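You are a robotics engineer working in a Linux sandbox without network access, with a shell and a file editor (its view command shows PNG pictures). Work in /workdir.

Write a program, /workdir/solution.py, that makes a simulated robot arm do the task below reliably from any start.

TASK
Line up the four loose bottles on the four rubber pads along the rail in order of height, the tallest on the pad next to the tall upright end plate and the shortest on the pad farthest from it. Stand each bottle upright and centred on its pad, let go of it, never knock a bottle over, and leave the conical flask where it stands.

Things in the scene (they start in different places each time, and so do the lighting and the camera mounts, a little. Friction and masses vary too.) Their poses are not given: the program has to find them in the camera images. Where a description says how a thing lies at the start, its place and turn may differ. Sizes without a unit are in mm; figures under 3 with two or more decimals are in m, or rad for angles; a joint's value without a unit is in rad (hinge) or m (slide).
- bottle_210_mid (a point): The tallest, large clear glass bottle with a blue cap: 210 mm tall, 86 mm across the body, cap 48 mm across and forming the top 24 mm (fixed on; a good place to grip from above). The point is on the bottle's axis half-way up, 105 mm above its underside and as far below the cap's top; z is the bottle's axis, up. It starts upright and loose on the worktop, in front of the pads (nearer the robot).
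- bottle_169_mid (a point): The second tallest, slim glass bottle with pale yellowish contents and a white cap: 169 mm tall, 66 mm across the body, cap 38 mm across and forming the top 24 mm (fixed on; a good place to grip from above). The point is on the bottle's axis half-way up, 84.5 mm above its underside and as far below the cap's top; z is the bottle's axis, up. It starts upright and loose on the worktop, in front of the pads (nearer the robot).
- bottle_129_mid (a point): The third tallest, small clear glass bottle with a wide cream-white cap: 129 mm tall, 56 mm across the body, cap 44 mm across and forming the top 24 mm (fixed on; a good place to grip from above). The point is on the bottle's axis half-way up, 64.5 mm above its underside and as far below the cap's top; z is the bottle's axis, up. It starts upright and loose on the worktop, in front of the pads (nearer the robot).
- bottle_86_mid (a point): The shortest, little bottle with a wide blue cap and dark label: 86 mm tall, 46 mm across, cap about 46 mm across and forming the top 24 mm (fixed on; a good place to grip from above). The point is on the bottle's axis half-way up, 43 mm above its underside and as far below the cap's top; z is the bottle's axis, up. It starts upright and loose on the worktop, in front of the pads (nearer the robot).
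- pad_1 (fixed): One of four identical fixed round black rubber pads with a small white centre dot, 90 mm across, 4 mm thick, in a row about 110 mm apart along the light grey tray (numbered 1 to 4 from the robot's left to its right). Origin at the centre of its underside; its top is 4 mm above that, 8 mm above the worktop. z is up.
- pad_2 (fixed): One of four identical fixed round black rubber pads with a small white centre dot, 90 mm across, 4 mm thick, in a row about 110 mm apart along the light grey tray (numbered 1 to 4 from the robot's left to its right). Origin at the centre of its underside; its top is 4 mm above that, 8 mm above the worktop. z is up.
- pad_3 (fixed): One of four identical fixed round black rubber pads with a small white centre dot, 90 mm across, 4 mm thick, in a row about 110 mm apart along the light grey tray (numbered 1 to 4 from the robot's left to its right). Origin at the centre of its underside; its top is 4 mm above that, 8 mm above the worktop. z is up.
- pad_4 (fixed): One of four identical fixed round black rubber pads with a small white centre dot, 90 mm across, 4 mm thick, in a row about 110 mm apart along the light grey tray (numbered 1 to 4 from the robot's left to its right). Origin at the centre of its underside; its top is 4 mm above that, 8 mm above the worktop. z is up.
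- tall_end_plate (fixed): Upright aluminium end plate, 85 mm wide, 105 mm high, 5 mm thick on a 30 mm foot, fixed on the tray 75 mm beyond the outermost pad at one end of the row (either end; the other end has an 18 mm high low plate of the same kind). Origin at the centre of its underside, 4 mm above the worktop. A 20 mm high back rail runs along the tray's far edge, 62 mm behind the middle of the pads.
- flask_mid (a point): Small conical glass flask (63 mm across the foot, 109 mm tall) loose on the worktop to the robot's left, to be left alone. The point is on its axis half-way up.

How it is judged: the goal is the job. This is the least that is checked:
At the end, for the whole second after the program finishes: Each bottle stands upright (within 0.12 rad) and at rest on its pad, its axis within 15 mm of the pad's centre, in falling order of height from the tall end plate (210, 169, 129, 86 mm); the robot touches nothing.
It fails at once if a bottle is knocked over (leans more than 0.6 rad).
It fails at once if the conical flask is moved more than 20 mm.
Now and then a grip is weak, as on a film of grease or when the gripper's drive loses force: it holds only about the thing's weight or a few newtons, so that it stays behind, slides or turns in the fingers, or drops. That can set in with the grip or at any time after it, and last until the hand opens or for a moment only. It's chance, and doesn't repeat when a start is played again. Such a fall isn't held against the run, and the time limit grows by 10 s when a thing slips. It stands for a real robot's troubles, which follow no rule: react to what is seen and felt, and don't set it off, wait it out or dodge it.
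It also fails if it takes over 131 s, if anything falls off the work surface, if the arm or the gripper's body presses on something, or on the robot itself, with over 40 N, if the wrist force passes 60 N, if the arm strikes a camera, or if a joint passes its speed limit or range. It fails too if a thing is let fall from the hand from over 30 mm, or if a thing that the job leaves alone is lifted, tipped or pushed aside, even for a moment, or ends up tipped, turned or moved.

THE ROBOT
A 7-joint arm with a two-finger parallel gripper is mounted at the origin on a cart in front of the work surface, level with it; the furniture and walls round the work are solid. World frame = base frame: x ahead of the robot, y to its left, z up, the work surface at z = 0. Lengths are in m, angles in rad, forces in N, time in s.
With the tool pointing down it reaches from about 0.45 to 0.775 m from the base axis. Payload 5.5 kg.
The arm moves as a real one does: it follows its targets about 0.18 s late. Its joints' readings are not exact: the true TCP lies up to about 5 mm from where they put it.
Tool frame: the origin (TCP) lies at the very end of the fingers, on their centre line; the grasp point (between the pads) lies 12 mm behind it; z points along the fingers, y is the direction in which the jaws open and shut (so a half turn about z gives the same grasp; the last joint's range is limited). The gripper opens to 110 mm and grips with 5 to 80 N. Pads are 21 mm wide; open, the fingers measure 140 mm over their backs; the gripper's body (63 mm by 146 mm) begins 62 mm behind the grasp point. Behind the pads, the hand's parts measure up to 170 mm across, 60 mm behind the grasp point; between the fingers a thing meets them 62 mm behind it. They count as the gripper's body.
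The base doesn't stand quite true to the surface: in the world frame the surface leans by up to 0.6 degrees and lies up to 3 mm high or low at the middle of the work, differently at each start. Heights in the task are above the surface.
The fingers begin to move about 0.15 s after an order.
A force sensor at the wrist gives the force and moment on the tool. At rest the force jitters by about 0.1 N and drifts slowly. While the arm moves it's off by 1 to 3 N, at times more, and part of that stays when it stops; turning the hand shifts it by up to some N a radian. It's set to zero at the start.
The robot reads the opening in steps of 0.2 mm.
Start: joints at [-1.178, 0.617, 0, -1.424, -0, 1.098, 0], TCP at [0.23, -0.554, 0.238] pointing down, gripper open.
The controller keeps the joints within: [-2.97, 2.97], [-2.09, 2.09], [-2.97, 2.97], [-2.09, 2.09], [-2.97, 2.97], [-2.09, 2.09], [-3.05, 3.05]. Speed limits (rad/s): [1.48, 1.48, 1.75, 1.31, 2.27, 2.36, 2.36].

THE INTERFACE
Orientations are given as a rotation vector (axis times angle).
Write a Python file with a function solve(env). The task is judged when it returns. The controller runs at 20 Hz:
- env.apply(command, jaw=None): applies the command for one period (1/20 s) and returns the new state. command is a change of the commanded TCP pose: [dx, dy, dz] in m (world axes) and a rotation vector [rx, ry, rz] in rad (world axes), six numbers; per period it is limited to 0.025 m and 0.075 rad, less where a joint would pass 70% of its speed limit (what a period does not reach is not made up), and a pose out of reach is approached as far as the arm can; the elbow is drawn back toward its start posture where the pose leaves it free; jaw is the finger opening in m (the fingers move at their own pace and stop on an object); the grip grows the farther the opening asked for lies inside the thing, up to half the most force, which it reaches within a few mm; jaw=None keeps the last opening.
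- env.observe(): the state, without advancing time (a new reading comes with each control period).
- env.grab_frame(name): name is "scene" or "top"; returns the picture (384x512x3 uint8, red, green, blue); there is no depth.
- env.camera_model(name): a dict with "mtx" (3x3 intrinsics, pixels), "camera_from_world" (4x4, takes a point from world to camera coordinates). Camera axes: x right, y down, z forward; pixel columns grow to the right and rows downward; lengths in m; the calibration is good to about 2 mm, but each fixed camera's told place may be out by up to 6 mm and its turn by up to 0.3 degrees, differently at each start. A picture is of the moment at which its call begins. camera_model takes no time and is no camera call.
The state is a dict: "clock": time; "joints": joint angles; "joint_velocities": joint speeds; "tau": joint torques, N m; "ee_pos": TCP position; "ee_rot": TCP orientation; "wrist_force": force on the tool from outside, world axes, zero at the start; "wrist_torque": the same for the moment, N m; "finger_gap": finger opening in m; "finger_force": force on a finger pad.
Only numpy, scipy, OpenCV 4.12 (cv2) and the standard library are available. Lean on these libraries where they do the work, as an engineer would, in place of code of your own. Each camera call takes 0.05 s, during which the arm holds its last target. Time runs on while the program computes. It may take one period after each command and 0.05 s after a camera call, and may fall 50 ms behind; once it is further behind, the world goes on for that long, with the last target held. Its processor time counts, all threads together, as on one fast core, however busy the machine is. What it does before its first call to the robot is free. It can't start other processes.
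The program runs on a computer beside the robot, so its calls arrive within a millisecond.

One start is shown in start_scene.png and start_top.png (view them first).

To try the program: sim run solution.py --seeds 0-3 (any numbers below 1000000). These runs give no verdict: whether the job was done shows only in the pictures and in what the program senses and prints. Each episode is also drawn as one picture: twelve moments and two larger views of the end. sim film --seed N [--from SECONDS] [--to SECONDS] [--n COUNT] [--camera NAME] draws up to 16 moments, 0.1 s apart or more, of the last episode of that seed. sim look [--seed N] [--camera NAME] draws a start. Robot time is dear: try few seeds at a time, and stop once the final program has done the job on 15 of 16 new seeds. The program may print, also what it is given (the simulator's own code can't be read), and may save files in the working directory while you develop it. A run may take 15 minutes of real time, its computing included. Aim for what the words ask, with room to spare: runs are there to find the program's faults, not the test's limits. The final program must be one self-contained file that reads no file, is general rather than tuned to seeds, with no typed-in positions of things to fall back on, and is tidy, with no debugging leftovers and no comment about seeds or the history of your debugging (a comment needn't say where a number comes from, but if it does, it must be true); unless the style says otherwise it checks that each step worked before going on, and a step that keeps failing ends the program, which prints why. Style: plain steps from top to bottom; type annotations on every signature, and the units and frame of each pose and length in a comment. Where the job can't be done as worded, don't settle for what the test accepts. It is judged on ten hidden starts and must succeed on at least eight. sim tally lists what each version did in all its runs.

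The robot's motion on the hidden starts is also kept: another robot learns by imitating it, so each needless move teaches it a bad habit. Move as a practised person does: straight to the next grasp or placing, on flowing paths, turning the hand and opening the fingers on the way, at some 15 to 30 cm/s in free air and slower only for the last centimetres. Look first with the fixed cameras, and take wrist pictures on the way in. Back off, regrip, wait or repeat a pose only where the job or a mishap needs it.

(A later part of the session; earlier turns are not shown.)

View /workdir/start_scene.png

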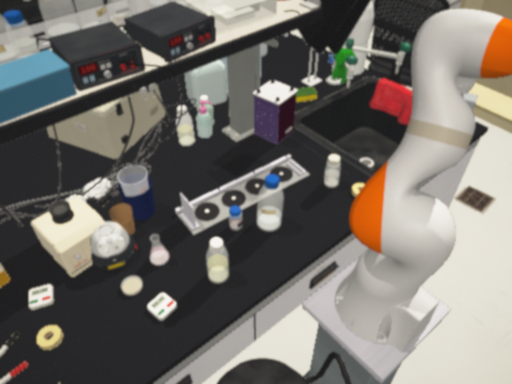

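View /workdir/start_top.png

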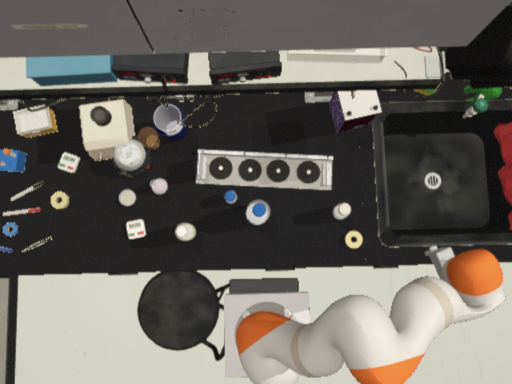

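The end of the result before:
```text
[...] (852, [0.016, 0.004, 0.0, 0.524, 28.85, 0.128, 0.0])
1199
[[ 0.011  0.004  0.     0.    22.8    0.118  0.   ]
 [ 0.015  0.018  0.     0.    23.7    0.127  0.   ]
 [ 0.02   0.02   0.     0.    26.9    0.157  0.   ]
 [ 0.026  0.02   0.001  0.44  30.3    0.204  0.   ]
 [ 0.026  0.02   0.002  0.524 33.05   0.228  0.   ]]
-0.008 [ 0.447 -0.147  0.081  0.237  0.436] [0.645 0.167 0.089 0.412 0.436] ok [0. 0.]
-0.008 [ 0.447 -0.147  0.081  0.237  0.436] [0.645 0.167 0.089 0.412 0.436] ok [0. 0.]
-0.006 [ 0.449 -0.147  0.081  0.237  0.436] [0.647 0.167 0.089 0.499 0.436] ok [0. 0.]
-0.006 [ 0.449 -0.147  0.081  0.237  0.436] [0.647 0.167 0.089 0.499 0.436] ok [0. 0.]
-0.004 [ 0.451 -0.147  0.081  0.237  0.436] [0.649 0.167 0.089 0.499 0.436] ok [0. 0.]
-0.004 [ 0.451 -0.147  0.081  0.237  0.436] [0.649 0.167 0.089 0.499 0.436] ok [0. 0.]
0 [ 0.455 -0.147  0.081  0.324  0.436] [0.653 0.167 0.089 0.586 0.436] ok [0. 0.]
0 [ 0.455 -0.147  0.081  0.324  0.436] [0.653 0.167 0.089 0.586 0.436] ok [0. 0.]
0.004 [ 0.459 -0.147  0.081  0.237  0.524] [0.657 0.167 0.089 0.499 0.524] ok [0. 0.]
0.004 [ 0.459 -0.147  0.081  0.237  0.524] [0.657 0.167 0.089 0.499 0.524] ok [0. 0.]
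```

```bash
cd /workdir; sim run solution.py --seeds 102; sim run solution.py --seeds 200-207
```

```text
seed 102: ran (27.94 s, 0.09 s of it while the program computed)
  peaks (forces smoothed over 0.04 s; joint_speed as a share of its limit): {'wrist_N': 24.59, 'joint_speed': 0.61}
  printed:
    the 210 mm bottle stands 1.6 mm from the centre of its pad
    the 169 mm bottle stands 2.5 mm from the centre of its pad
    the 129 mm bottle stands 2.7 mm from the centre of its pad
    the 86 mm bottle stands 3.4 mm from the centre of its pad
    done: all four bottles stand on their pads
seed 102 drawn, picture: /workdir/pics/film_45_102.png
1 run
seed 200: ran (30.83 s, 0.13 s of it while the program computed)
  peaks (forces smoothed over 0.04 s; joint_speed as a share of its limit): {'wrist_N': 27.07, 'joint_speed': 0.6}
  printed:
    the 210 mm bottle stands 0.0 mm from the centre of its pad
    the 169 mm bottle stands 6.2 mm from the centre of its pad
    the 129 mm bottle stands 2.7 mm from the centre of its pad
    the 86 mm bottle stands 6.5 mm from the centre of its pad
    done: all four bottles stand on their pads
seed 201: ran (30.13 s, 0.08 s of it while the program computed)
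  peaks (forces smoothed over 0.04 s; joint_speed as a share of its limit): {'wrist_N': 28.01, 'joint_speed': 0.57}
  printed:
    the 210 mm bottle stands 1.1 mm from the centre of its pad
    the 169 mm bottle stands 2.0 mm from the centre of its pad
    the 129 mm bottle stands 5.7 mm from the centre of its pad
    the 86 mm bottle stands 4.7 mm from the centre of its pad
    done: all four bottles stand on their pads
seed 202: ran (29.18 s, 0.08 s of it while the program computed)
  peaks (forces smoothed over 0.04 s; joint_speed as a share of its limit): {'wrist_N': 22.94, 'joint_speed': 0.59}
  printed:
    the 210 mm bottle stands 0.0 mm from the centre of its pad
    the 169 mm bottle stands 4.5 mm from the centre of its pad
    the 129 mm bottle stands 4.5 mm from the centre of its pad
    the 86 mm bottle stands 2.5 mm from the centre of its pad
    done: all four bottles stand on their pads
seed 203: ran (27.08 s, 0.08 s of it while the program computed)
  peaks (forces smoothed over 0.04 s; joint_speed as a share of its limit): {'wrist_N': 26.18, 'joint_speed': 0.6}
  printed:
    the 210 mm bottle stands 2.5 mm from the centre of its pad
    the 169 mm bottle stands 3.5 mm from the centre of its pad
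    the 129 mm bottle stands 4.5 mm from the centre of its pad
    the 86 mm bottle stands 1.8 mm from the centre of its pad
    done: all four bottles stand on their pads
seed 204: ran (30.17 s, 0.07 s of it while the program computed)
  peaks (forces smoothed over 0.04 s; joint_speed as a share of its limit): {'wrist_N': 26.05, 'joint_speed': 0.6}
  printed:
    the 210 mm bottle stands 3.6 mm from the centre of its pad
    the 169 mm bottle stands 7.2 mm from the centre of its pad
    the 129 mm bottle stands 6.0 mm from the centre of its pad
    the 86 mm bottle stands 5.0 mm from the centre of its pad
    done: all four bottles stand on their pads
seed 205: ran (30.12 s, 0.07 s of it while the program computed)
  peaks (forces smoothed over 0.04 s; joint_speed as a share of its limit): {'wrist_N': 27.83, 'joint_speed': 0.59}
  printed:
    the grip on the 129 mm bottle gave way
    the 210 mm bottle stands 2.7 mm from the centre of its pad
    the 169 mm bottle stands 3.5 mm from the centre of its pad
    the 129 mm bottle stands 6.6 mm from the centre of its pad
    the 86 mm bottle stands 5.5 mm from the centre of its pad
    done: all four bottles stand on their pads
seed 206: ran (27.3 s, 0.1 s of it while the program computed)
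  peaks (forces smoothed over 0.04 s; joint_speed as a share of its limit): {'wrist_N': 22.71, 'joint_speed': 0.6}
  printed:
    the 210 mm bottle stands 1.8 mm from the centre of its pad
    the 169 mm bottle stands 2.1 mm from the centre of its pad
    the 129 mm bottle stands 2.5 mm from the centre of its pad
    the 86 mm bottle stands 1.6 mm from the centre of its pad
    done: all four bottles stand on their pads
seed 207: ran (27.62 s, 0.07 s of it while the program computed)
  peaks (forces smoothed over 0.04 s; joint_speed as a share of its limit): {'wrist_N': 25.6, 'joint_speed': 0.59}
  printed:
    the 210 mm bottle stands 0.5 mm from the centre of its pad
    the 169 mm bottle stands 1.6 mm from the centre of its pad
    the 129 mm bottle stands 4.6 mm from the centre of its pad
    the 86 mm bottle stands 1.4 mm from the centre of its pad
    done: all four bottles stand on their pads
seed 200 drawn, picture: /workdir/pics/film_53_200.png
seed 201 drawn, picture: /workdir/pics/film_53_201.png
seed 202 drawn, picture: /workdir/pics/film_53_202.png
seed 203 drawn, picture: /workdir/pics/film_53_203.png
seed 204 drawn, picture: /workdir/pics/film_53_204.png
seed 205 drawn, picture: /workdir/pics/film_53_205.png
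seed 206 drawn, picture: /workdir/pics/film_53_206.png
seed 207 drawn, picture: /workdir/pics/film_53_207.png
8 run
```

```bash
cd /workdir; python3 -c "
import cv2,numpy as np
a=[cv2.resize(cv2.imread('pics/film_53_%d.png'%s)[675:,600:][120:340,130:430],None,fx=1.6,fy=1.6,interpolation=cv2.INTER_CUBIC) for s in range(200,208)]
b=[cv2.resize(cv2.imread('pics/film_53_%d.png'%s)[675:,:600][110:290,150:450],None,fx=1.6,fy=1.6,interpolation=cv2.INTER_CUBIC) for s in range(200,208)]
cv2.imwrite('pics/m.png',np.vstack([np.hstack(x[i:i+4]) for i in (0,4) for x in (a,b)]))"; sed -n '264,$p' solution.py
```

View /workdir/pics/m.png

View /workdir/pics/film_45_102.png

```text
            raise Failure(f"the {bottle.name} cannot be seen")
        standing[bottle] = xy
    return standing


def find_fixtures(top: View, tray: Tray, standing: dict[Bottle, Array]) -> Array:
    """The end plates and whatever else lies on the worktop, as posts: rows of [x, y, radius, top] (world, m)."""
    posts = [[*(tray.plate(end) + across * tray.back), 0.006, height]
             for end, height in ((0, TALL_PLATE_TOP), (-1, LOW_PLATE_TOP))
             for across in np.linspace(-1, 1, 6) * (PLATE_WIDTH / 2 - 0.003)]
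    plan = top.read(top.grey, at_height(GRID, 0.0))
    unknown = (plan > np.median(plan) + 55) & (GRID[..., 0] < tray.pads[:, 0].max() + 0.03) & ~tray.covers(GRID, 0.02)
    for bottle, xy in standing.items():
        for z in (0.0, bottle.shoulder, bottle.height - CAP_HEIGHT):
            seen_at = top.centre[:2] + (xy - top.centre[:2]) * top.centre[2] / (top.centre[2] - z)
            unknown &= np.linalg.norm(GRID - seen_at, axis=-1) > bottle.radius + 0.008
    labels, count = ndimage.label(ndimage.binary_opening(unknown, iterations=2))
    for label in range(1, count + 1):
        (x, y), radius = cv2.minEnclosingCircle(GRID[labels == label].astype(np.float32))
        posts.append([x, y, radius, FLASK_TOP if y > 0 else CLUTTER_TOP])  # on the left it may be the flask
    return np.array(posts)


def bottle_posts(tray: Tray, standing: dict[Bottle, Array], but: Bottle | None = None) -> Array:
    """The standing bottles but one as posts, body and cap: rows of [x, y, radius, top] (world, m)."""
    return np.array([[*xy, radius, tray.ground(xy) + top]
                     for bottle, xy in standing.items() if bottle != but
                     for radius, top in ((bottle.radius, bottle.height - CAP_HEIGHT),
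                                         (bottle.cap_radius, bottle.height))])


# ---------------------------------------------------------------- planning

TICK = 0.05  # s
SHOULDER = np.array([0.0, 0.0, 0.36])  # world, m
UPPER_ARM, FOREARM = 0.42, 0.40  # m
TO_WRIST, TO_TCP = 0.272, -0.012  # m up the hand from the grasp point
ARM_SPAN = (0.418, 0.80)  # m, comfortable distance from shoulder to wrist
LAST_JOINT_RANGE = 2.75  # rad, used either way
JOINT_RATES = np.array([0.92, 0.92, 0.81, 1.4, 1.4])  # rad/s allowed to joints 1, 2, 4, 6 and 7
TURN_RATE = 1.15  # rad/s allowed to the hand
LIFT = 0.036  # m straight up first: enough to draw the fingers off a cap that stays behind
SIDE_ROOM, HEAD_ROOM = 0.020, 0.025  # m kept beside and above obstacles
FREE_SPEED, CARRY_SPEED, UP_DOWN_SPEED = 0.29, 0.23, 0.18  # m/s

# Fixed furniture that the arm keeps out of, as round columns hanging down: [x, y, radius, underside] (world, m).
OVERHEAD = np.array([[10.78, 0.0, 10.0, 0.42],  # the shelf's front edge
                     [0.765, 0.22, 0.075, 0.28]])  # the loop of cable below the shelf


def with_z(pose: Array, z: float) -> Array:
    """The same hand pose at another height (world, m)."""
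    return np.array([*pose[:2], z, *pose[3:]])


def hand_axis(poses: Array) -> Array:
    """World unit vector up the hand, from the fingers toward the wrist."""
    turn, lean = poses[..., 3], poses[..., 4]
    return np.stack([-np.sin(turn) * np.sin(lean), np.cos(turn) * np.sin(lean), np.cos(lean)], -1)


def shoulder_to_wrist(poses: Array) -> Array:
    """World vector (m) from the shoulder to the wrist."""
    return poses[..., :3] + TO_WRIST * hand_axis(poses) - SHOULDER


def joint_angles(poses: Array) -> Array:
    """Joints 1, 2, 4, 6 and 7 (rad) with the elbow up; the last two leave the hand's lean out of account."""
    wrist = shoulder_to_wrist(poses)
    span = np.minimum(np.linalg.norm(wrist, axis=-1), UPPER_ARM + FOREARM - 1e-6)
    base = np.arctan2(wrist[..., 1], wrist[..., 0])
    elbow = np.arccos((span ** 2 - UPPER_ARM ** 2 - FOREARM ** 2) / (2 * UPPER_ARM * FOREARM))
    shoulder = (np.arccos(wrist[..., 2] / span)
                - np.arctan2(FOREARM * np.sin(elbow), UPPER_ARM + FOREARM * np.cos(elbow)))
    return np.stack([base, shoulder, -elbow, np.pi - shoulder - elbow, base - poses[..., 3] + np.pi / 2], -1)


def overreach(poses: Array) -> Array:
    """How far (m) the wrist lies outside the arm's comfortable span."""
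    span = np.linalg.norm(shoulder_to_wrist(poses), axis=-1)
    return abs(span - np.clip(span, *ARM_SPAN))


def hand_parts(opening: float, load: Bottle | None = None) -> Array:
    """Fingers (at this opening), gripper body, flange, wrist and load, as rounded blocks along the hand.

    Rows of [half length along the jaws, half width, from, to (up from the grasp point), rounding radius] in m,
    then 1 if the part leans with the hand.
    """
    parts = [[opening / 2 + 0.015, 0.011, TO_TCP, 0.060, 0, 1],
             [max(opening / 2 + 0.030, 0.073), 0.032, 0.060, 0.135, 0, 1],
             [0, 0, 0.190, 0.190, 0.060, 1],
             [0, 0, TO_WRIST, TO_WRIST, 0.080, 1]]
    if load:
        parts.append([0, 0, load.grip_depth - load.height + load.radius, 0, load.radius, 0])
    return np.array(parts)


def part_layout(poses: Array, parts: Array, posts: Array) -> tuple[Array, Array, Array]:
    """Each part's gap to each post seen from above (poses x parts x posts), and its lowest and highest point
    over the grasp point (poses x parts x 1), in m."""
    length, width, low, high, radius, leans = parts.T[:, :, None]
    x, y, _, turn, lean = poses.T[:, :, None, None]
    sin, cos = np.sin(lean * leans), np.cos(lean * leans)
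    dx, dy = posts[:, 0] - x, posts[:, 1] - y
    along = abs(dx * np.cos(turn) + dy * np.sin(turn)) - length
    across = (abs(dy * np.cos(turn) - dx * np.sin(turn) - (low + high) / 2 * sin)
              - width * cos - (high - low) / 2 * abs(sin))
    gaps = np.hypot(np.maximum(along, 0), np.maximum(across, 0)) - radius - posts[:, 2]
    return gaps, low * cos - width * abs(sin) - radius, high * cos + width * abs(sin) + radius


def post_gaps(poses: Array, parts: Array, posts: Array) -> tuple[Array, Array]:
    """Each part's gap to each standing post, and the hand height at which it passes safely over it (m)."""
    gaps, lowest, _ = part_layout(poses, parts, posts)
    return gaps, posts[:, 3] + HEAD_ROOM - lowest


def overhead_room(poses: Array, parts: Array, z: float) -> Array:
    """For each pose, raised to height z, the room (m, up to SIDE_ROOM) beside the overhead furniture."""
    gaps, _, highest = part_layout(poses, parts[1:4], OVERHEAD)
    return np.where(z + highest > OVERHEAD[:, 3], gaps, SIDE_ROOM).min((1, 2)).clip(max=SIDE_ROOM)


def pose_costs(poses: Array, parts: Array, posts: Array) -> Array:
    """A penalty for each pose that grows as the room round it shrinks; infinite if it cannot be taken."""
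    gaps, clearing = post_gaps(poses, parts, posts)
    room = np.where(clearing > poses[0, 2] + 0.010, gaps, SIDE_ROOM).min((1, 2))
    raised = poses + [0, 0, 0.055, 0, 0]  # the hand comes and goes this way
    room = np.minimum(room, overhead_room(poses, parts, raised[0, 2]))
    stretch = np.maximum(overreach(poses), overreach(raised))
    possible = (room > 0.002) & (stretch < 0.002) & (abs(joint_angles(poses)[:, -1]) < LAST_JOINT_RANGE)
    return np.where(possible, 12 * (1 - room / SIDE_ROOM) ** 2 + 100 * stretch, np.inf)


def choose_hold(pick: Array, place: Array, now: Array, tray: Tray, parts: Array, posts: Array) -> tuple[Array, Array]:
    """Hand poses at the pick and place positions (world, m) that have room and need the least turning and leaning.

    The lean is the same in both, which keeps the bottle upright. The jaws lie across the row if nothing forbids it.
    """
    offsets = np.radians(np.arange(-100, 151, 5))
    turns = np.arctan2(tray.back[1], tray.back[0]) + offsets
    turning = abs(turns[:, None] - turns) + 0.25 * abs(turns[:, None] - now[3]) + 0.4 * abs(offsets)
    best_cost, best = np.inf, None
    for lean in np.radians([0, 6, -6, 12, -12, 16, -16, 20, -20, 25, -25, 30, -30]):
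        if 2 * abs(lean) + turning.min() >= best_cost:
            break
        picks, places = (np.array([[*position, turn, lean] for turn in turns]) for position in (pick, place))
        costs = pose_costs(picks, parts, posts)[:, None] + pose_costs(places, parts, posts) + turning + 2 * abs(lean)
        if costs.min() < best_cost:
            i, j = np.unravel_index(costs.argmin(), costs.shape)
            best_cost, best = costs.min(), (picks[i], places[j])
    if best is None:
        raise Failure(f"there is no room for the hand at {pick.round(3)} or at {place.round(3)}")
    return best


def path_lengths(points: Array) -> Array:
    """Distance (m) seen from above along a line of points, from its start to each of them; strictly rising."""
    return np.append(0, np.cumsum(np.linalg.norm(np.diff(points[:, :2], axis=0), axis=1) + 1e-9))


def curves(start: Array, goal: Array) -> tuple[Array, Array]:
    """A fan of smooth curves between two world [x, y] (n x points x 2, m) and their costs (m), cheapest first."""
    chord = goal - start
    normal = np.array([-chord[1], chord[0]]) / max(np.linalg.norm(chord), 1e-6)
    bows = [0.0, *(side * bow for bow in (0.03, 0.06, 0.10, 0.15, 0.21, 0.28, 0.36) for side in (1, -1))]
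    handles = np.array([(ahead, bow) for bow in bows for ahead in (1 / 3, 0.0) if ahead or abs(bow) >= 0.1])
    first = start + handles[:, :1] * chord + handles[:, 1:] * normal
    second = goal - handles[:, :1] * chord + handles[:, 1:] * normal
    t = np.linspace(0, 1, 41)[:, None]
    fan = ((1 - t) ** 3 * start + 3 * t * (1 - t) ** 2 * first[:, None, None]
           + 3 * t ** 2 * (1 - t) * second[None, :, None] + t ** 3 * goal).reshape(-1, len(t), 2)
    steps = np.diff(fan, axis=1)
    bending = abs(np.diff(np.unwrap(np.arctan2(steps[..., 1], steps[..., 0])))).sum(1)
    costs = np.linalg.norm(steps, axis=-1).sum(1) + 0.02 * bending
    order = costs.argsort()
    return fan[order], costs[order]


def find_route(start: Array, goal: Array, parts: Array, posts: Array, tray: Tray,
               lowest: float, climb_cost: float) -> Array:
    """A short, low route between two hand poses, as hand poses whose z is the least safe height there.

    lowest (m) is the height to keep in any case; climb_cost the metres of detour worth taking to save one of height.
    """
    ends = np.array([start, goal])
    gaps, clearing = post_gaps(ends, parts, posts)
    close_by = (clearing > ends[:, 2, None, None]) & (gaps > 0.006)  # it is enough to come no closer to these
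    room = np.where(close_by, gaps - 0.002, SIDE_ROOM).min(0).clip(max=SIDE_ROOM)

    fan, costs = curves(start[:2], goal[:2])
    in_front = tray.behind(fan).max(1) < max(*tray.behind(ends[:, :2]), 0) + 0.005
    best_cost, best = np.inf, None
    for xy, cost in zip(fan[in_front], costs[in_front]):
        if cost >= best_cost:
            break
        lengths = path_lengths(xy)
        share = (1 - np.cos(np.pi * lengths / lengths[-1])) / 2
        route = np.column_stack([xy, np.full(len(xy), lowest), start[3:] + np.outer(share, goal[3:] - start[3:])])
        gaps, clearing = post_gaps(route, parts, posts)
        route[:, 2] = ndimage.maximum_filter1d(np.where(gaps < room, clearing, lowest).max((1, 2)).clip(lowest), 3)
        peak = max(route[:, 2].max(), *ends[:, 2])
        beside = overhead_room(route, parts, peak).min()
        cost += climb_cost * (peak - lowest) + 10 * (SIDE_ROOM - beside)
        if cost < best_cost and beside > 0 and overreach(route).max() < overreach(ends).max() + 0.003:
            best_cost, best = cost, route
    if best is None:
        raise Failure(f"there is no clear route to {goal[:3].round(3)}")
    return best


def glide(cruise_time: float, ramp_time: float) -> Array:
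    """Progress from 0 to 1, tick by tick, of a steady motion with a soft start and stop (times in s)."""
    speed = np.convolve(np.ones(max(round(cruise_time / TICK), 2)), np.hanning(round(ramp_time / TICK) + 2)[1:-1])
    return np.append(0, np.cumsum(speed) / speed.sum())


def time_route(start: Array, goal: Array, route: Array, speed: float) -> Array:
    """Hand poses, one per tick, that rise, follow the route and come down, overlapping these as far as is safe."""
    lengths = path_lengths(route)
    peak = max(route[:, 2].max() + 0.004, start[2], goal[2])
    rise = glide((peak - start[2]) / UP_DOWN_SPEED, 0.45)
    cross = glide(max(lengths[-1] / speed, abs(goal[3:] - start[3:]).max() / TURN_RATE), 0.7)
    sink = glide((peak - goal[2]) / UP_DOWN_SPEED, 0.55)
    ticks = np.arange(len(rise) + len(cross) + len(sink))

    def delayed(progress: Array, delay: int) -> Array:
        return progress[np.clip(ticks - delay, 0, len(progress) - 1)]

    def is_safe(z: Array, progress: Array) -> bool:
        """The route's heights hold everywhere but within 4 mm of its ends, where they fall to the end poses."""
        gone = progress * lengths[-1]
        least = np.interp(gone, lengths, route[:, 2])
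        for end, distance in ((start, gone), (goal, lengths[-1] - gone)):
            least = np.minimum(least, end[2] + (peak - end[2]) * distance / 0.004)
        return bool((z >= least - 1e-6).all())

    z = start[2] + (peak - start[2]) * delayed(rise, 0)
    cross_at = next((k for k in range(len(rise)) if is_safe(z, delayed(cross, k))), len(rise))
    progress = delayed(cross, cross_at)
    arrival = cross_at + len(cross)
    sink_at = next((k for k in range(max(arrival - len(sink), 0), arrival)
                    if is_safe(z - (peak - goal[2]) * delayed(sink, k), progress)), arrival)
    poses = CubicSpline(lengths / lengths[-1], route)(progress)
    poses[:, 2] = z - (peak - goal[2]) * delayed(sink, sink_at)
    poses = poses[:max(len(rise), arrival, sink_at + len(sink))]

    # Ticks in which a joint or the hand would turn too fast are drawn out.
    haste = np.maximum((abs(np.diff(joint_angles(poses), axis=0)) / JOINT_RATES).max(1),
                       np.linalg.norm(np.diff(poses[:, 3:], axis=0), axis=1) / TURN_RATE).clip(TICK) / TICK
    times = np.append(0, np.cumsum(ndimage.uniform_filter1d(ndimage.maximum_filter1d(haste, 9), 9)))
    return CubicSpline(times, poses)(np.linspace(0, times[-1], round(times[-1]) + 1))


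def blocks_view(poses: Array, camera: Array, points: Array) -> Array:
    """For each hand pose, whether the arm would hide any of the world points from a camera centred there (m)."""
    base, shoulder = joint_angles(poses).T[:2]
    elbow = SHOULDER + UPPER_ARM * np.column_stack([np.sin(shoulder) * np.cos(base), np.sin(shoulder) * np.sin(base),
                                                    np.cos(shoulder)])
    wrist = SHOULDER + shoulder_to_wrist(poses)
    links = ((SHOULDER, elbow), (elbow, wrist), (wrist, poses[:, :3] + 0.06 * hand_axis(poses)))
    arm = np.concatenate([np.linspace(a, b, 6, axis=1) for a, b in links], axis=1) - camera
    rays = (points - camera) / np.linalg.norm(points - camera, axis=1, keepdims=True)
    miss_squared = (arm ** 2).sum(-1, keepdims=True) - (arm @ rays.T) ** 2
    return (miss_squared < 0.135 ** 2).any((1, 2))


# ---------------------------------------------------------------- handling

LEAD = 0.08  # s by which targets run ahead of the path, to make up for the arm's sluggishness
FINGER_ROOM = 0.016  # m between each open finger and the cap
CLOSING_SPEED, CREEP_SPEED = 0.06, 0.012  # m/s
SQUEEZE = 0.014  # m by which the ordered opening lies inside the cap
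CREEP_FROM, CREEP_AFTER_SLIP = 0.004, 0.022  # m above the expected touchdown at which the slow descent begins
CREEP_PAST = 0.010  # m below the expected touchdown at which it ends
TOUCHING, FIRM_GRIP = 0.02, 25.0  # N on a finger pad
TOUCHDOWN, COLLISION = 4.0, 25.0  # N at the wrist
TOLERANCE = 0.009  # m from the pad's centre, as seen, within which a bottle is left alone
TRIES = 6


def open_for(bottle: Bottle) -> float:
    """Finger opening (m) for coming at or leaving this bottle."""
    return 2 * (bottle.cap_radius + FINGER_ROOM)


class Arm:
    """The robot, driven by hand poses."""

    def __init__(self, env: Any) -> None:
        self.env, self.state = env, env.observe()
        # The last commanded TCP position (world, m), orientation and hand pose.
        self.tcp, self.orientation = np.array(self.state["ee_pos"]), Rotation.from_rotvec(self.state["ee_rot"])
        jaws = self.orientation.apply([0, 1, 0])
        self.pose = np.array([*self.position, np.arctan2(jaws[1], jaws[0]), 0.0])

    @property
    def position(self) -> Array:
        """Where the grasp point is now (world, m)."""
        return self.state["ee_pos"] + Rotation.from_rotvec(self.state["ee_rot"]).apply([0, 0, TO_TCP])

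    @property
    def force(self) -> Array:
        """Force on the tool from outside (world, N)."""
        return np.asarray(self.state["wrist_force"])

    @property
    def torque(self) -> Array:
        """Moment on the tool from outside (world, N m)."""
        return np.asarray(self.state["wrist_torque"])

    @property
    def gap(self) -> float:
        """Finger opening (m)."""
        return self.state["finger_gap"]

    @property
    def pinch(self) -> float:
        """Force on a finger pad (N)."""
        return self.state["finger_force"]

    def step(self, pose: Array | None = None, jaw: float | None = None) -> None:
        """Command a hand pose and a finger opening (m) for one tick; None keeps the last."""
        pose = self.pose if pose is None else pose.copy()
        tcp = pose[:3] + TO_TCP * hand_axis(pose)
        orientation = Rotation.from_euler("yz", [np.pi - pose[4], pose[3] - np.pi / 2])
        self.state = self.env.apply(np.append(tcp - self.tcp, (orientation * self.orientation.inv()).as_rotvec()), jaw)
        self.pose, self.tcp, self.orientation = pose, tcp, orientation

    def stop_sinking(self, jaw: float | None = None) -> None:
        """Take back the part of a descent that the arm has not yet made."""
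        self.step(with_z(self.pose, max(self.pose[2], self.position[2])), jaw)

    def let_go(self, opening: float) -> None:
        """Stop the hand, open the fingers (m) and wait until they are nearly there."""
        self.stop_sinking(opening)
        for _ in range(30):
            self.step(jaw=opening)
            if self.gap > opening - 0.012:
                return
        raise Failure("the fingers do not open")


def targets(poses: Array) -> Array:
    """The poses to command, one per tick, for the arm to follow these closely."""
    return (poses + LEAD / TICK * np.diff(poses, axis=0, append=poses[-1:]))[1:]


class Job:
    """What is known of the scene, and the steps that change it."""

    def __init__(self, env: Any) -> None:
        self.top, self.scene = View(env, "top"), View(env, "scene")
        self.tray = find_tray(self.top, self.scene)
        self.standing = find_bottles(self.top, self.scene, self.tray)  # world [x, y] as seen, m
        self.fixtures = find_fixtures(self.top, self.tray, self.standing)
        self.arm = Arm(env)
        self.offset = np.zeros(2)  # world, m: add to a place as seen to get the place as the arm knows it

    def posts(self, but: Bottle | None = None) -> Array:
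        """All obstacles but one bottle: rows of [x, y, radius, top] (world as the arm knows it, m)."""
        return np.vstack([self.fixtures, bottle_posts(self.tray, self.standing, but)]) + [*self.offset, 0, 0]

    def cap_position(self, bottle: Bottle, xy: Array) -> Array:
        """Grasp point (world, m) for holding the bottle by its cap as it stands at xy."""
        return np.append(xy + self.offset, self.tray.ground(xy) + bottle.height - bottle.grip_depth)

    def check_for_collision(self, force: Array) -> None:
        """End the job if this force (N) shows that the hand or its load has run into something."""
        if np.linalg.norm(force) > COLLISION:
            self.arm.stop_sinking()
            raise Failure(f"the hand ran into something at {self.arm.position.round(3)}")

    def move_empty(self, goal: Array, opening: float) -> None:
        """Take the empty hand to the goal pose, setting the finger opening (m) on the way."""
        arm = self.arm
        way = goal - arm.pose
        if np.linalg.norm(way[:2]) < 0.010 and abs(way[3:]).max() < 0.01:  # the fingers are over the cap already
            ramp_time = 0.55 if abs(way).max() > 0.002 else TICK
            poses = arm.pose + np.outer(glide(abs(way[2]) / UP_DOWN_SPEED, ramp_time), way)
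        else:
            route = find_route(arm.pose, goal, hand_parts(max(opening, arm.gap)), self.posts(), self.tray,
                               lowest=min(arm.pose[2], goal[2]), climb_cost=1.5)
            poses = time_route(arm.pose, goal, route, FREE_SPEED)
        for pose in targets(poses):
            arm.step(pose, opening)
            self.check_for_collision(arm.force)

    def grip(self, bottle: Bottle) -> bool:
        """Close gently on the cap; True if it is then held firmly.

        The finger that touches first, and how early, tell how far off the cameras are along the jaws. That corrects
        later moves only: this bottle's foot stays where it is when its cap is nudged, so its error cancels.
        """
        arm = self.arm
        jaws = np.array([np.cos(arm.pose[3]), np.sin(arm.pose[3])])
        tightest = 2 * bottle.cap_radius - SQUEEZE
        free_torque, first_touch, push = arm.torque, 0.0, 0.0
        for jaw in np.arange(open_for(bottle), tightest - 0.012, -CLOSING_SPEED * TICK)[1:]:
            arm.step(jaw=max(jaw, tightest))
            if arm.pinch > FIRM_GRIP:
                break
            if arm.pinch > TOUCHING:
                first_touch = max(first_touch, arm.gap)
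                if arm.pinch < 2.0:  # only one finger touches
                    push += np.cross(hand_axis(arm.pose), arm.torque - free_torque)[:2] @ jaws
            elif not first_touch:
                free_torque = (free_torque + arm.torque) / 2
        if arm.pinch <= FIRM_GRIP:
            return False
        if abs(push) > 0.02:
            self.offset += 0.8 * np.sign(push) * (first_touch - arm.gap) / 2 * jaws
        arm.step(jaw=tightest)
        return True

    def put_back(self, start: Array) -> None:
        """Break off a lift and lower the bottle slowly to where it stood, gripped at the start pose."""
        arm = self.arm
        for z in np.arange(arm.position[2], start[2], -CREEP_SPEED * TICK):
            arm.step(with_z(arm.pose, z))
            if arm.force[2] > TOUCHDOWN or arm.pinch < TOUCHING:
                break

    def carry(self, bottle: Bottle, goal: Array) -> bool:
        """Carry the gripped bottle to the goal pose and lower it until it stands; False if the grip fails."""
        arm = self.arm
        start, held_gap = arm.pose, arm.gap
        route = find_route(start, goal, hand_parts(held_gap, bottle), self.posts(but=bottle), self.tray,
                           lowest=start[2] + LIFT, climb_cost=3.0)
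        way = targets(time_route(start, with_z(goal, goal[2] + CREEP_FROM / 2), route, CARRY_SPEED))
        deepest = with_z(goal, goal[2] - CREEP_PAST)
        slid, lowering, jaw = False, False, None
        for pose in chain(way, repeat(deepest)):
            if not lowering:
                if arm.pinch < FIRM_GRIP and np.linalg.norm(arm.pose[:3] - start[:3]) < LIFT * 2 / 3:
                    self.put_back(start)
                    return False
                slid |= arm.pinch < FIRM_GRIP or arm.gap < held_gap - 0.0003  # the caps narrow toward the top
                lowering = np.linalg.norm(pose[:2] - goal[:2]) < 0.015 and pose[2] < arm.pose[2] - 1e-5
                if lowering and not slid:
                    jaw = arm.gap  # an eased grip lets the bottle yield if it touches down early all the same
            creep_z = min(goal[2] + (CREEP_AFTER_SLIP if slid else CREEP_FROM), arm.pose[2] - CREEP_SPEED * TICK)
            arm.step(with_z(pose, max(pose[2], creep_z)), jaw)
            if arm.pinch < TOUCHING:
                return False
            if lowering and (arm.force[2] > TOUCHDOWN or arm.pose[2] <= deepest[2]):
                break
            self.check_for_collision(arm.force[:2])
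        return True

    def stand_back(self, views: list[View], points: Array) -> list[View]:
        """Draw the hand back just far enough for the cameras to see the world points (m), and look.

        Returns the first camera and those of the others whose view is clear.
        """
        arm = self.arm
        poses = np.array([[reach * np.cos(bearing), reach * np.sin(bearing), arm.pose[2] + 0.05, *arm.pose[3:]]
                          for bearing in np.arange(-1.2, 0.8, 0.05) for reach in np.arange(0.40, 0.61, 0.02)])
        cramped = pose_costs(poses, hand_parts(arm.gap), self.posts()) + 100 * (self.tray.behind(poses[:, :2]) > 0)
        hidden = np.array([blocks_view(poses, view.centre, points) for view in views])
        distance = np.linalg.norm(poses[:, :2] - arm.pose[:2], axis=1)
        best = np.argmin(distance + cramped + 10 * (hidden[0] + hidden.sum(0)))
        self.move_empty(poses[best], arm.gap)
        clear = [view for view, blocked in zip(views, hidden[:, best]) if view is views[0] or not blocked]
        for view in clear:
            view.look()
        return clear

    def look_for(self, bottle: Bottle) -> None:
        """Find a bottle again near the place where it was last known to be."""
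        last = self.standing[bottle]
        around = np.vstack([at_height(last + patch(0.03, 0.03), z) for z in (0.0, bottle.height)])
        views = self.stand_back([self.top, self.scene], around)
        places = free_places(self.tray, self.standing, bottle)
        nearby = places[np.linalg.norm(places - last, axis=1) < 0.08]
        xy = find_bottle(views, self.tray, bottle, nearby, MIN_SCORE_NEARBY)
        if xy is None:
            raise Failure(f"the {bottle.name} is no longer seen standing; it has probably fallen over")
        self.standing[bottle] = xy

    def put_on_pad(self, bottle: Bottle, pad: Array) -> None:
        """Pick the bottle up and stand it on the pad, trying again after a miss or a slip."""
        arm, opening = self.arm, open_for(bottle)
        for _ in range(TRIES):
            pick, place = choose_hold(self.cap_position(bottle, self.standing[bottle]), self.cap_position(bottle, pad),
                                      arm.pose, self.tray, hand_parts(opening), self.posts(but=bottle))
            self.move_empty(pick, opening)
            gripped = self.grip(bottle)
            missed = arm.pinch < TOUCHING
            placed = gripped and self.carry(bottle, place)
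            moved = arm.position[:2] - pick[:2]
            arm.let_go(opening)
            if placed:
                self.standing[bottle] = pad
                return
            print(f"the hand missed the {bottle.name}" if missed else f"the grip on the {bottle.name} gave way")
            self.standing[bottle] = self.standing[bottle] + moved
            if missed or np.linalg.norm(moved) > 0.005:
                self.look_for(bottle)
                if np.linalg.norm(self.standing[bottle] - pad) < TOLERANCE:
                    return
        raise Failure(f"the {bottle.name} is not on its pad after {TRIES} tries")

    def misplaced(self) -> list[tuple[Bottle, Array]]:
        """Look at the row; the bottles that are not centred on their pads, each with its pad."""
        self.stand_back([self.top], at_height(self.tray.pads, PAD_TOP))
        seen = [find_bottle([self.top], self.tray, bottle, pad + patch(0.016, 0.002), MIN_SCORE_NEARBY)
                for bottle, pad in zip(BOTTLES, self.tray.pads)]
        wrong = []
        for bottle, pad, xy in zip(BOTTLES, self.tray.pads, seen):
            if xy is None:
                self.look_for(bottle)
            else:
                self.standing[bottle] = xy
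            error = np.linalg.norm(self.standing[bottle] - pad)
            print(f"the {bottle.name} stands {1000 * error:.1f} mm from the centre of its pad")
            if error > TOLERANCE:
                wrong.append((bottle, pad))
        return wrong


def solve(env: Any) -> None:
    """Look, move the bottles tallest first, look again and put right any that is off its pad."""
    try:
        job = Job(env)
        to_move = list(zip(BOTTLES, job.tray.pads))
        for _ in range(3):
            for bottle, pad in to_move:
                job.put_on_pad(bottle, pad)
            to_move = job.misplaced()
            if not to_move:
                print("done: all four bottles stand on their pads")
                return
        raise Failure(f"the {to_move[0][0].name} keeps ending up off the centre of its pad")
    except Failure as failure:
        print(f"stopped: {failure}")
```

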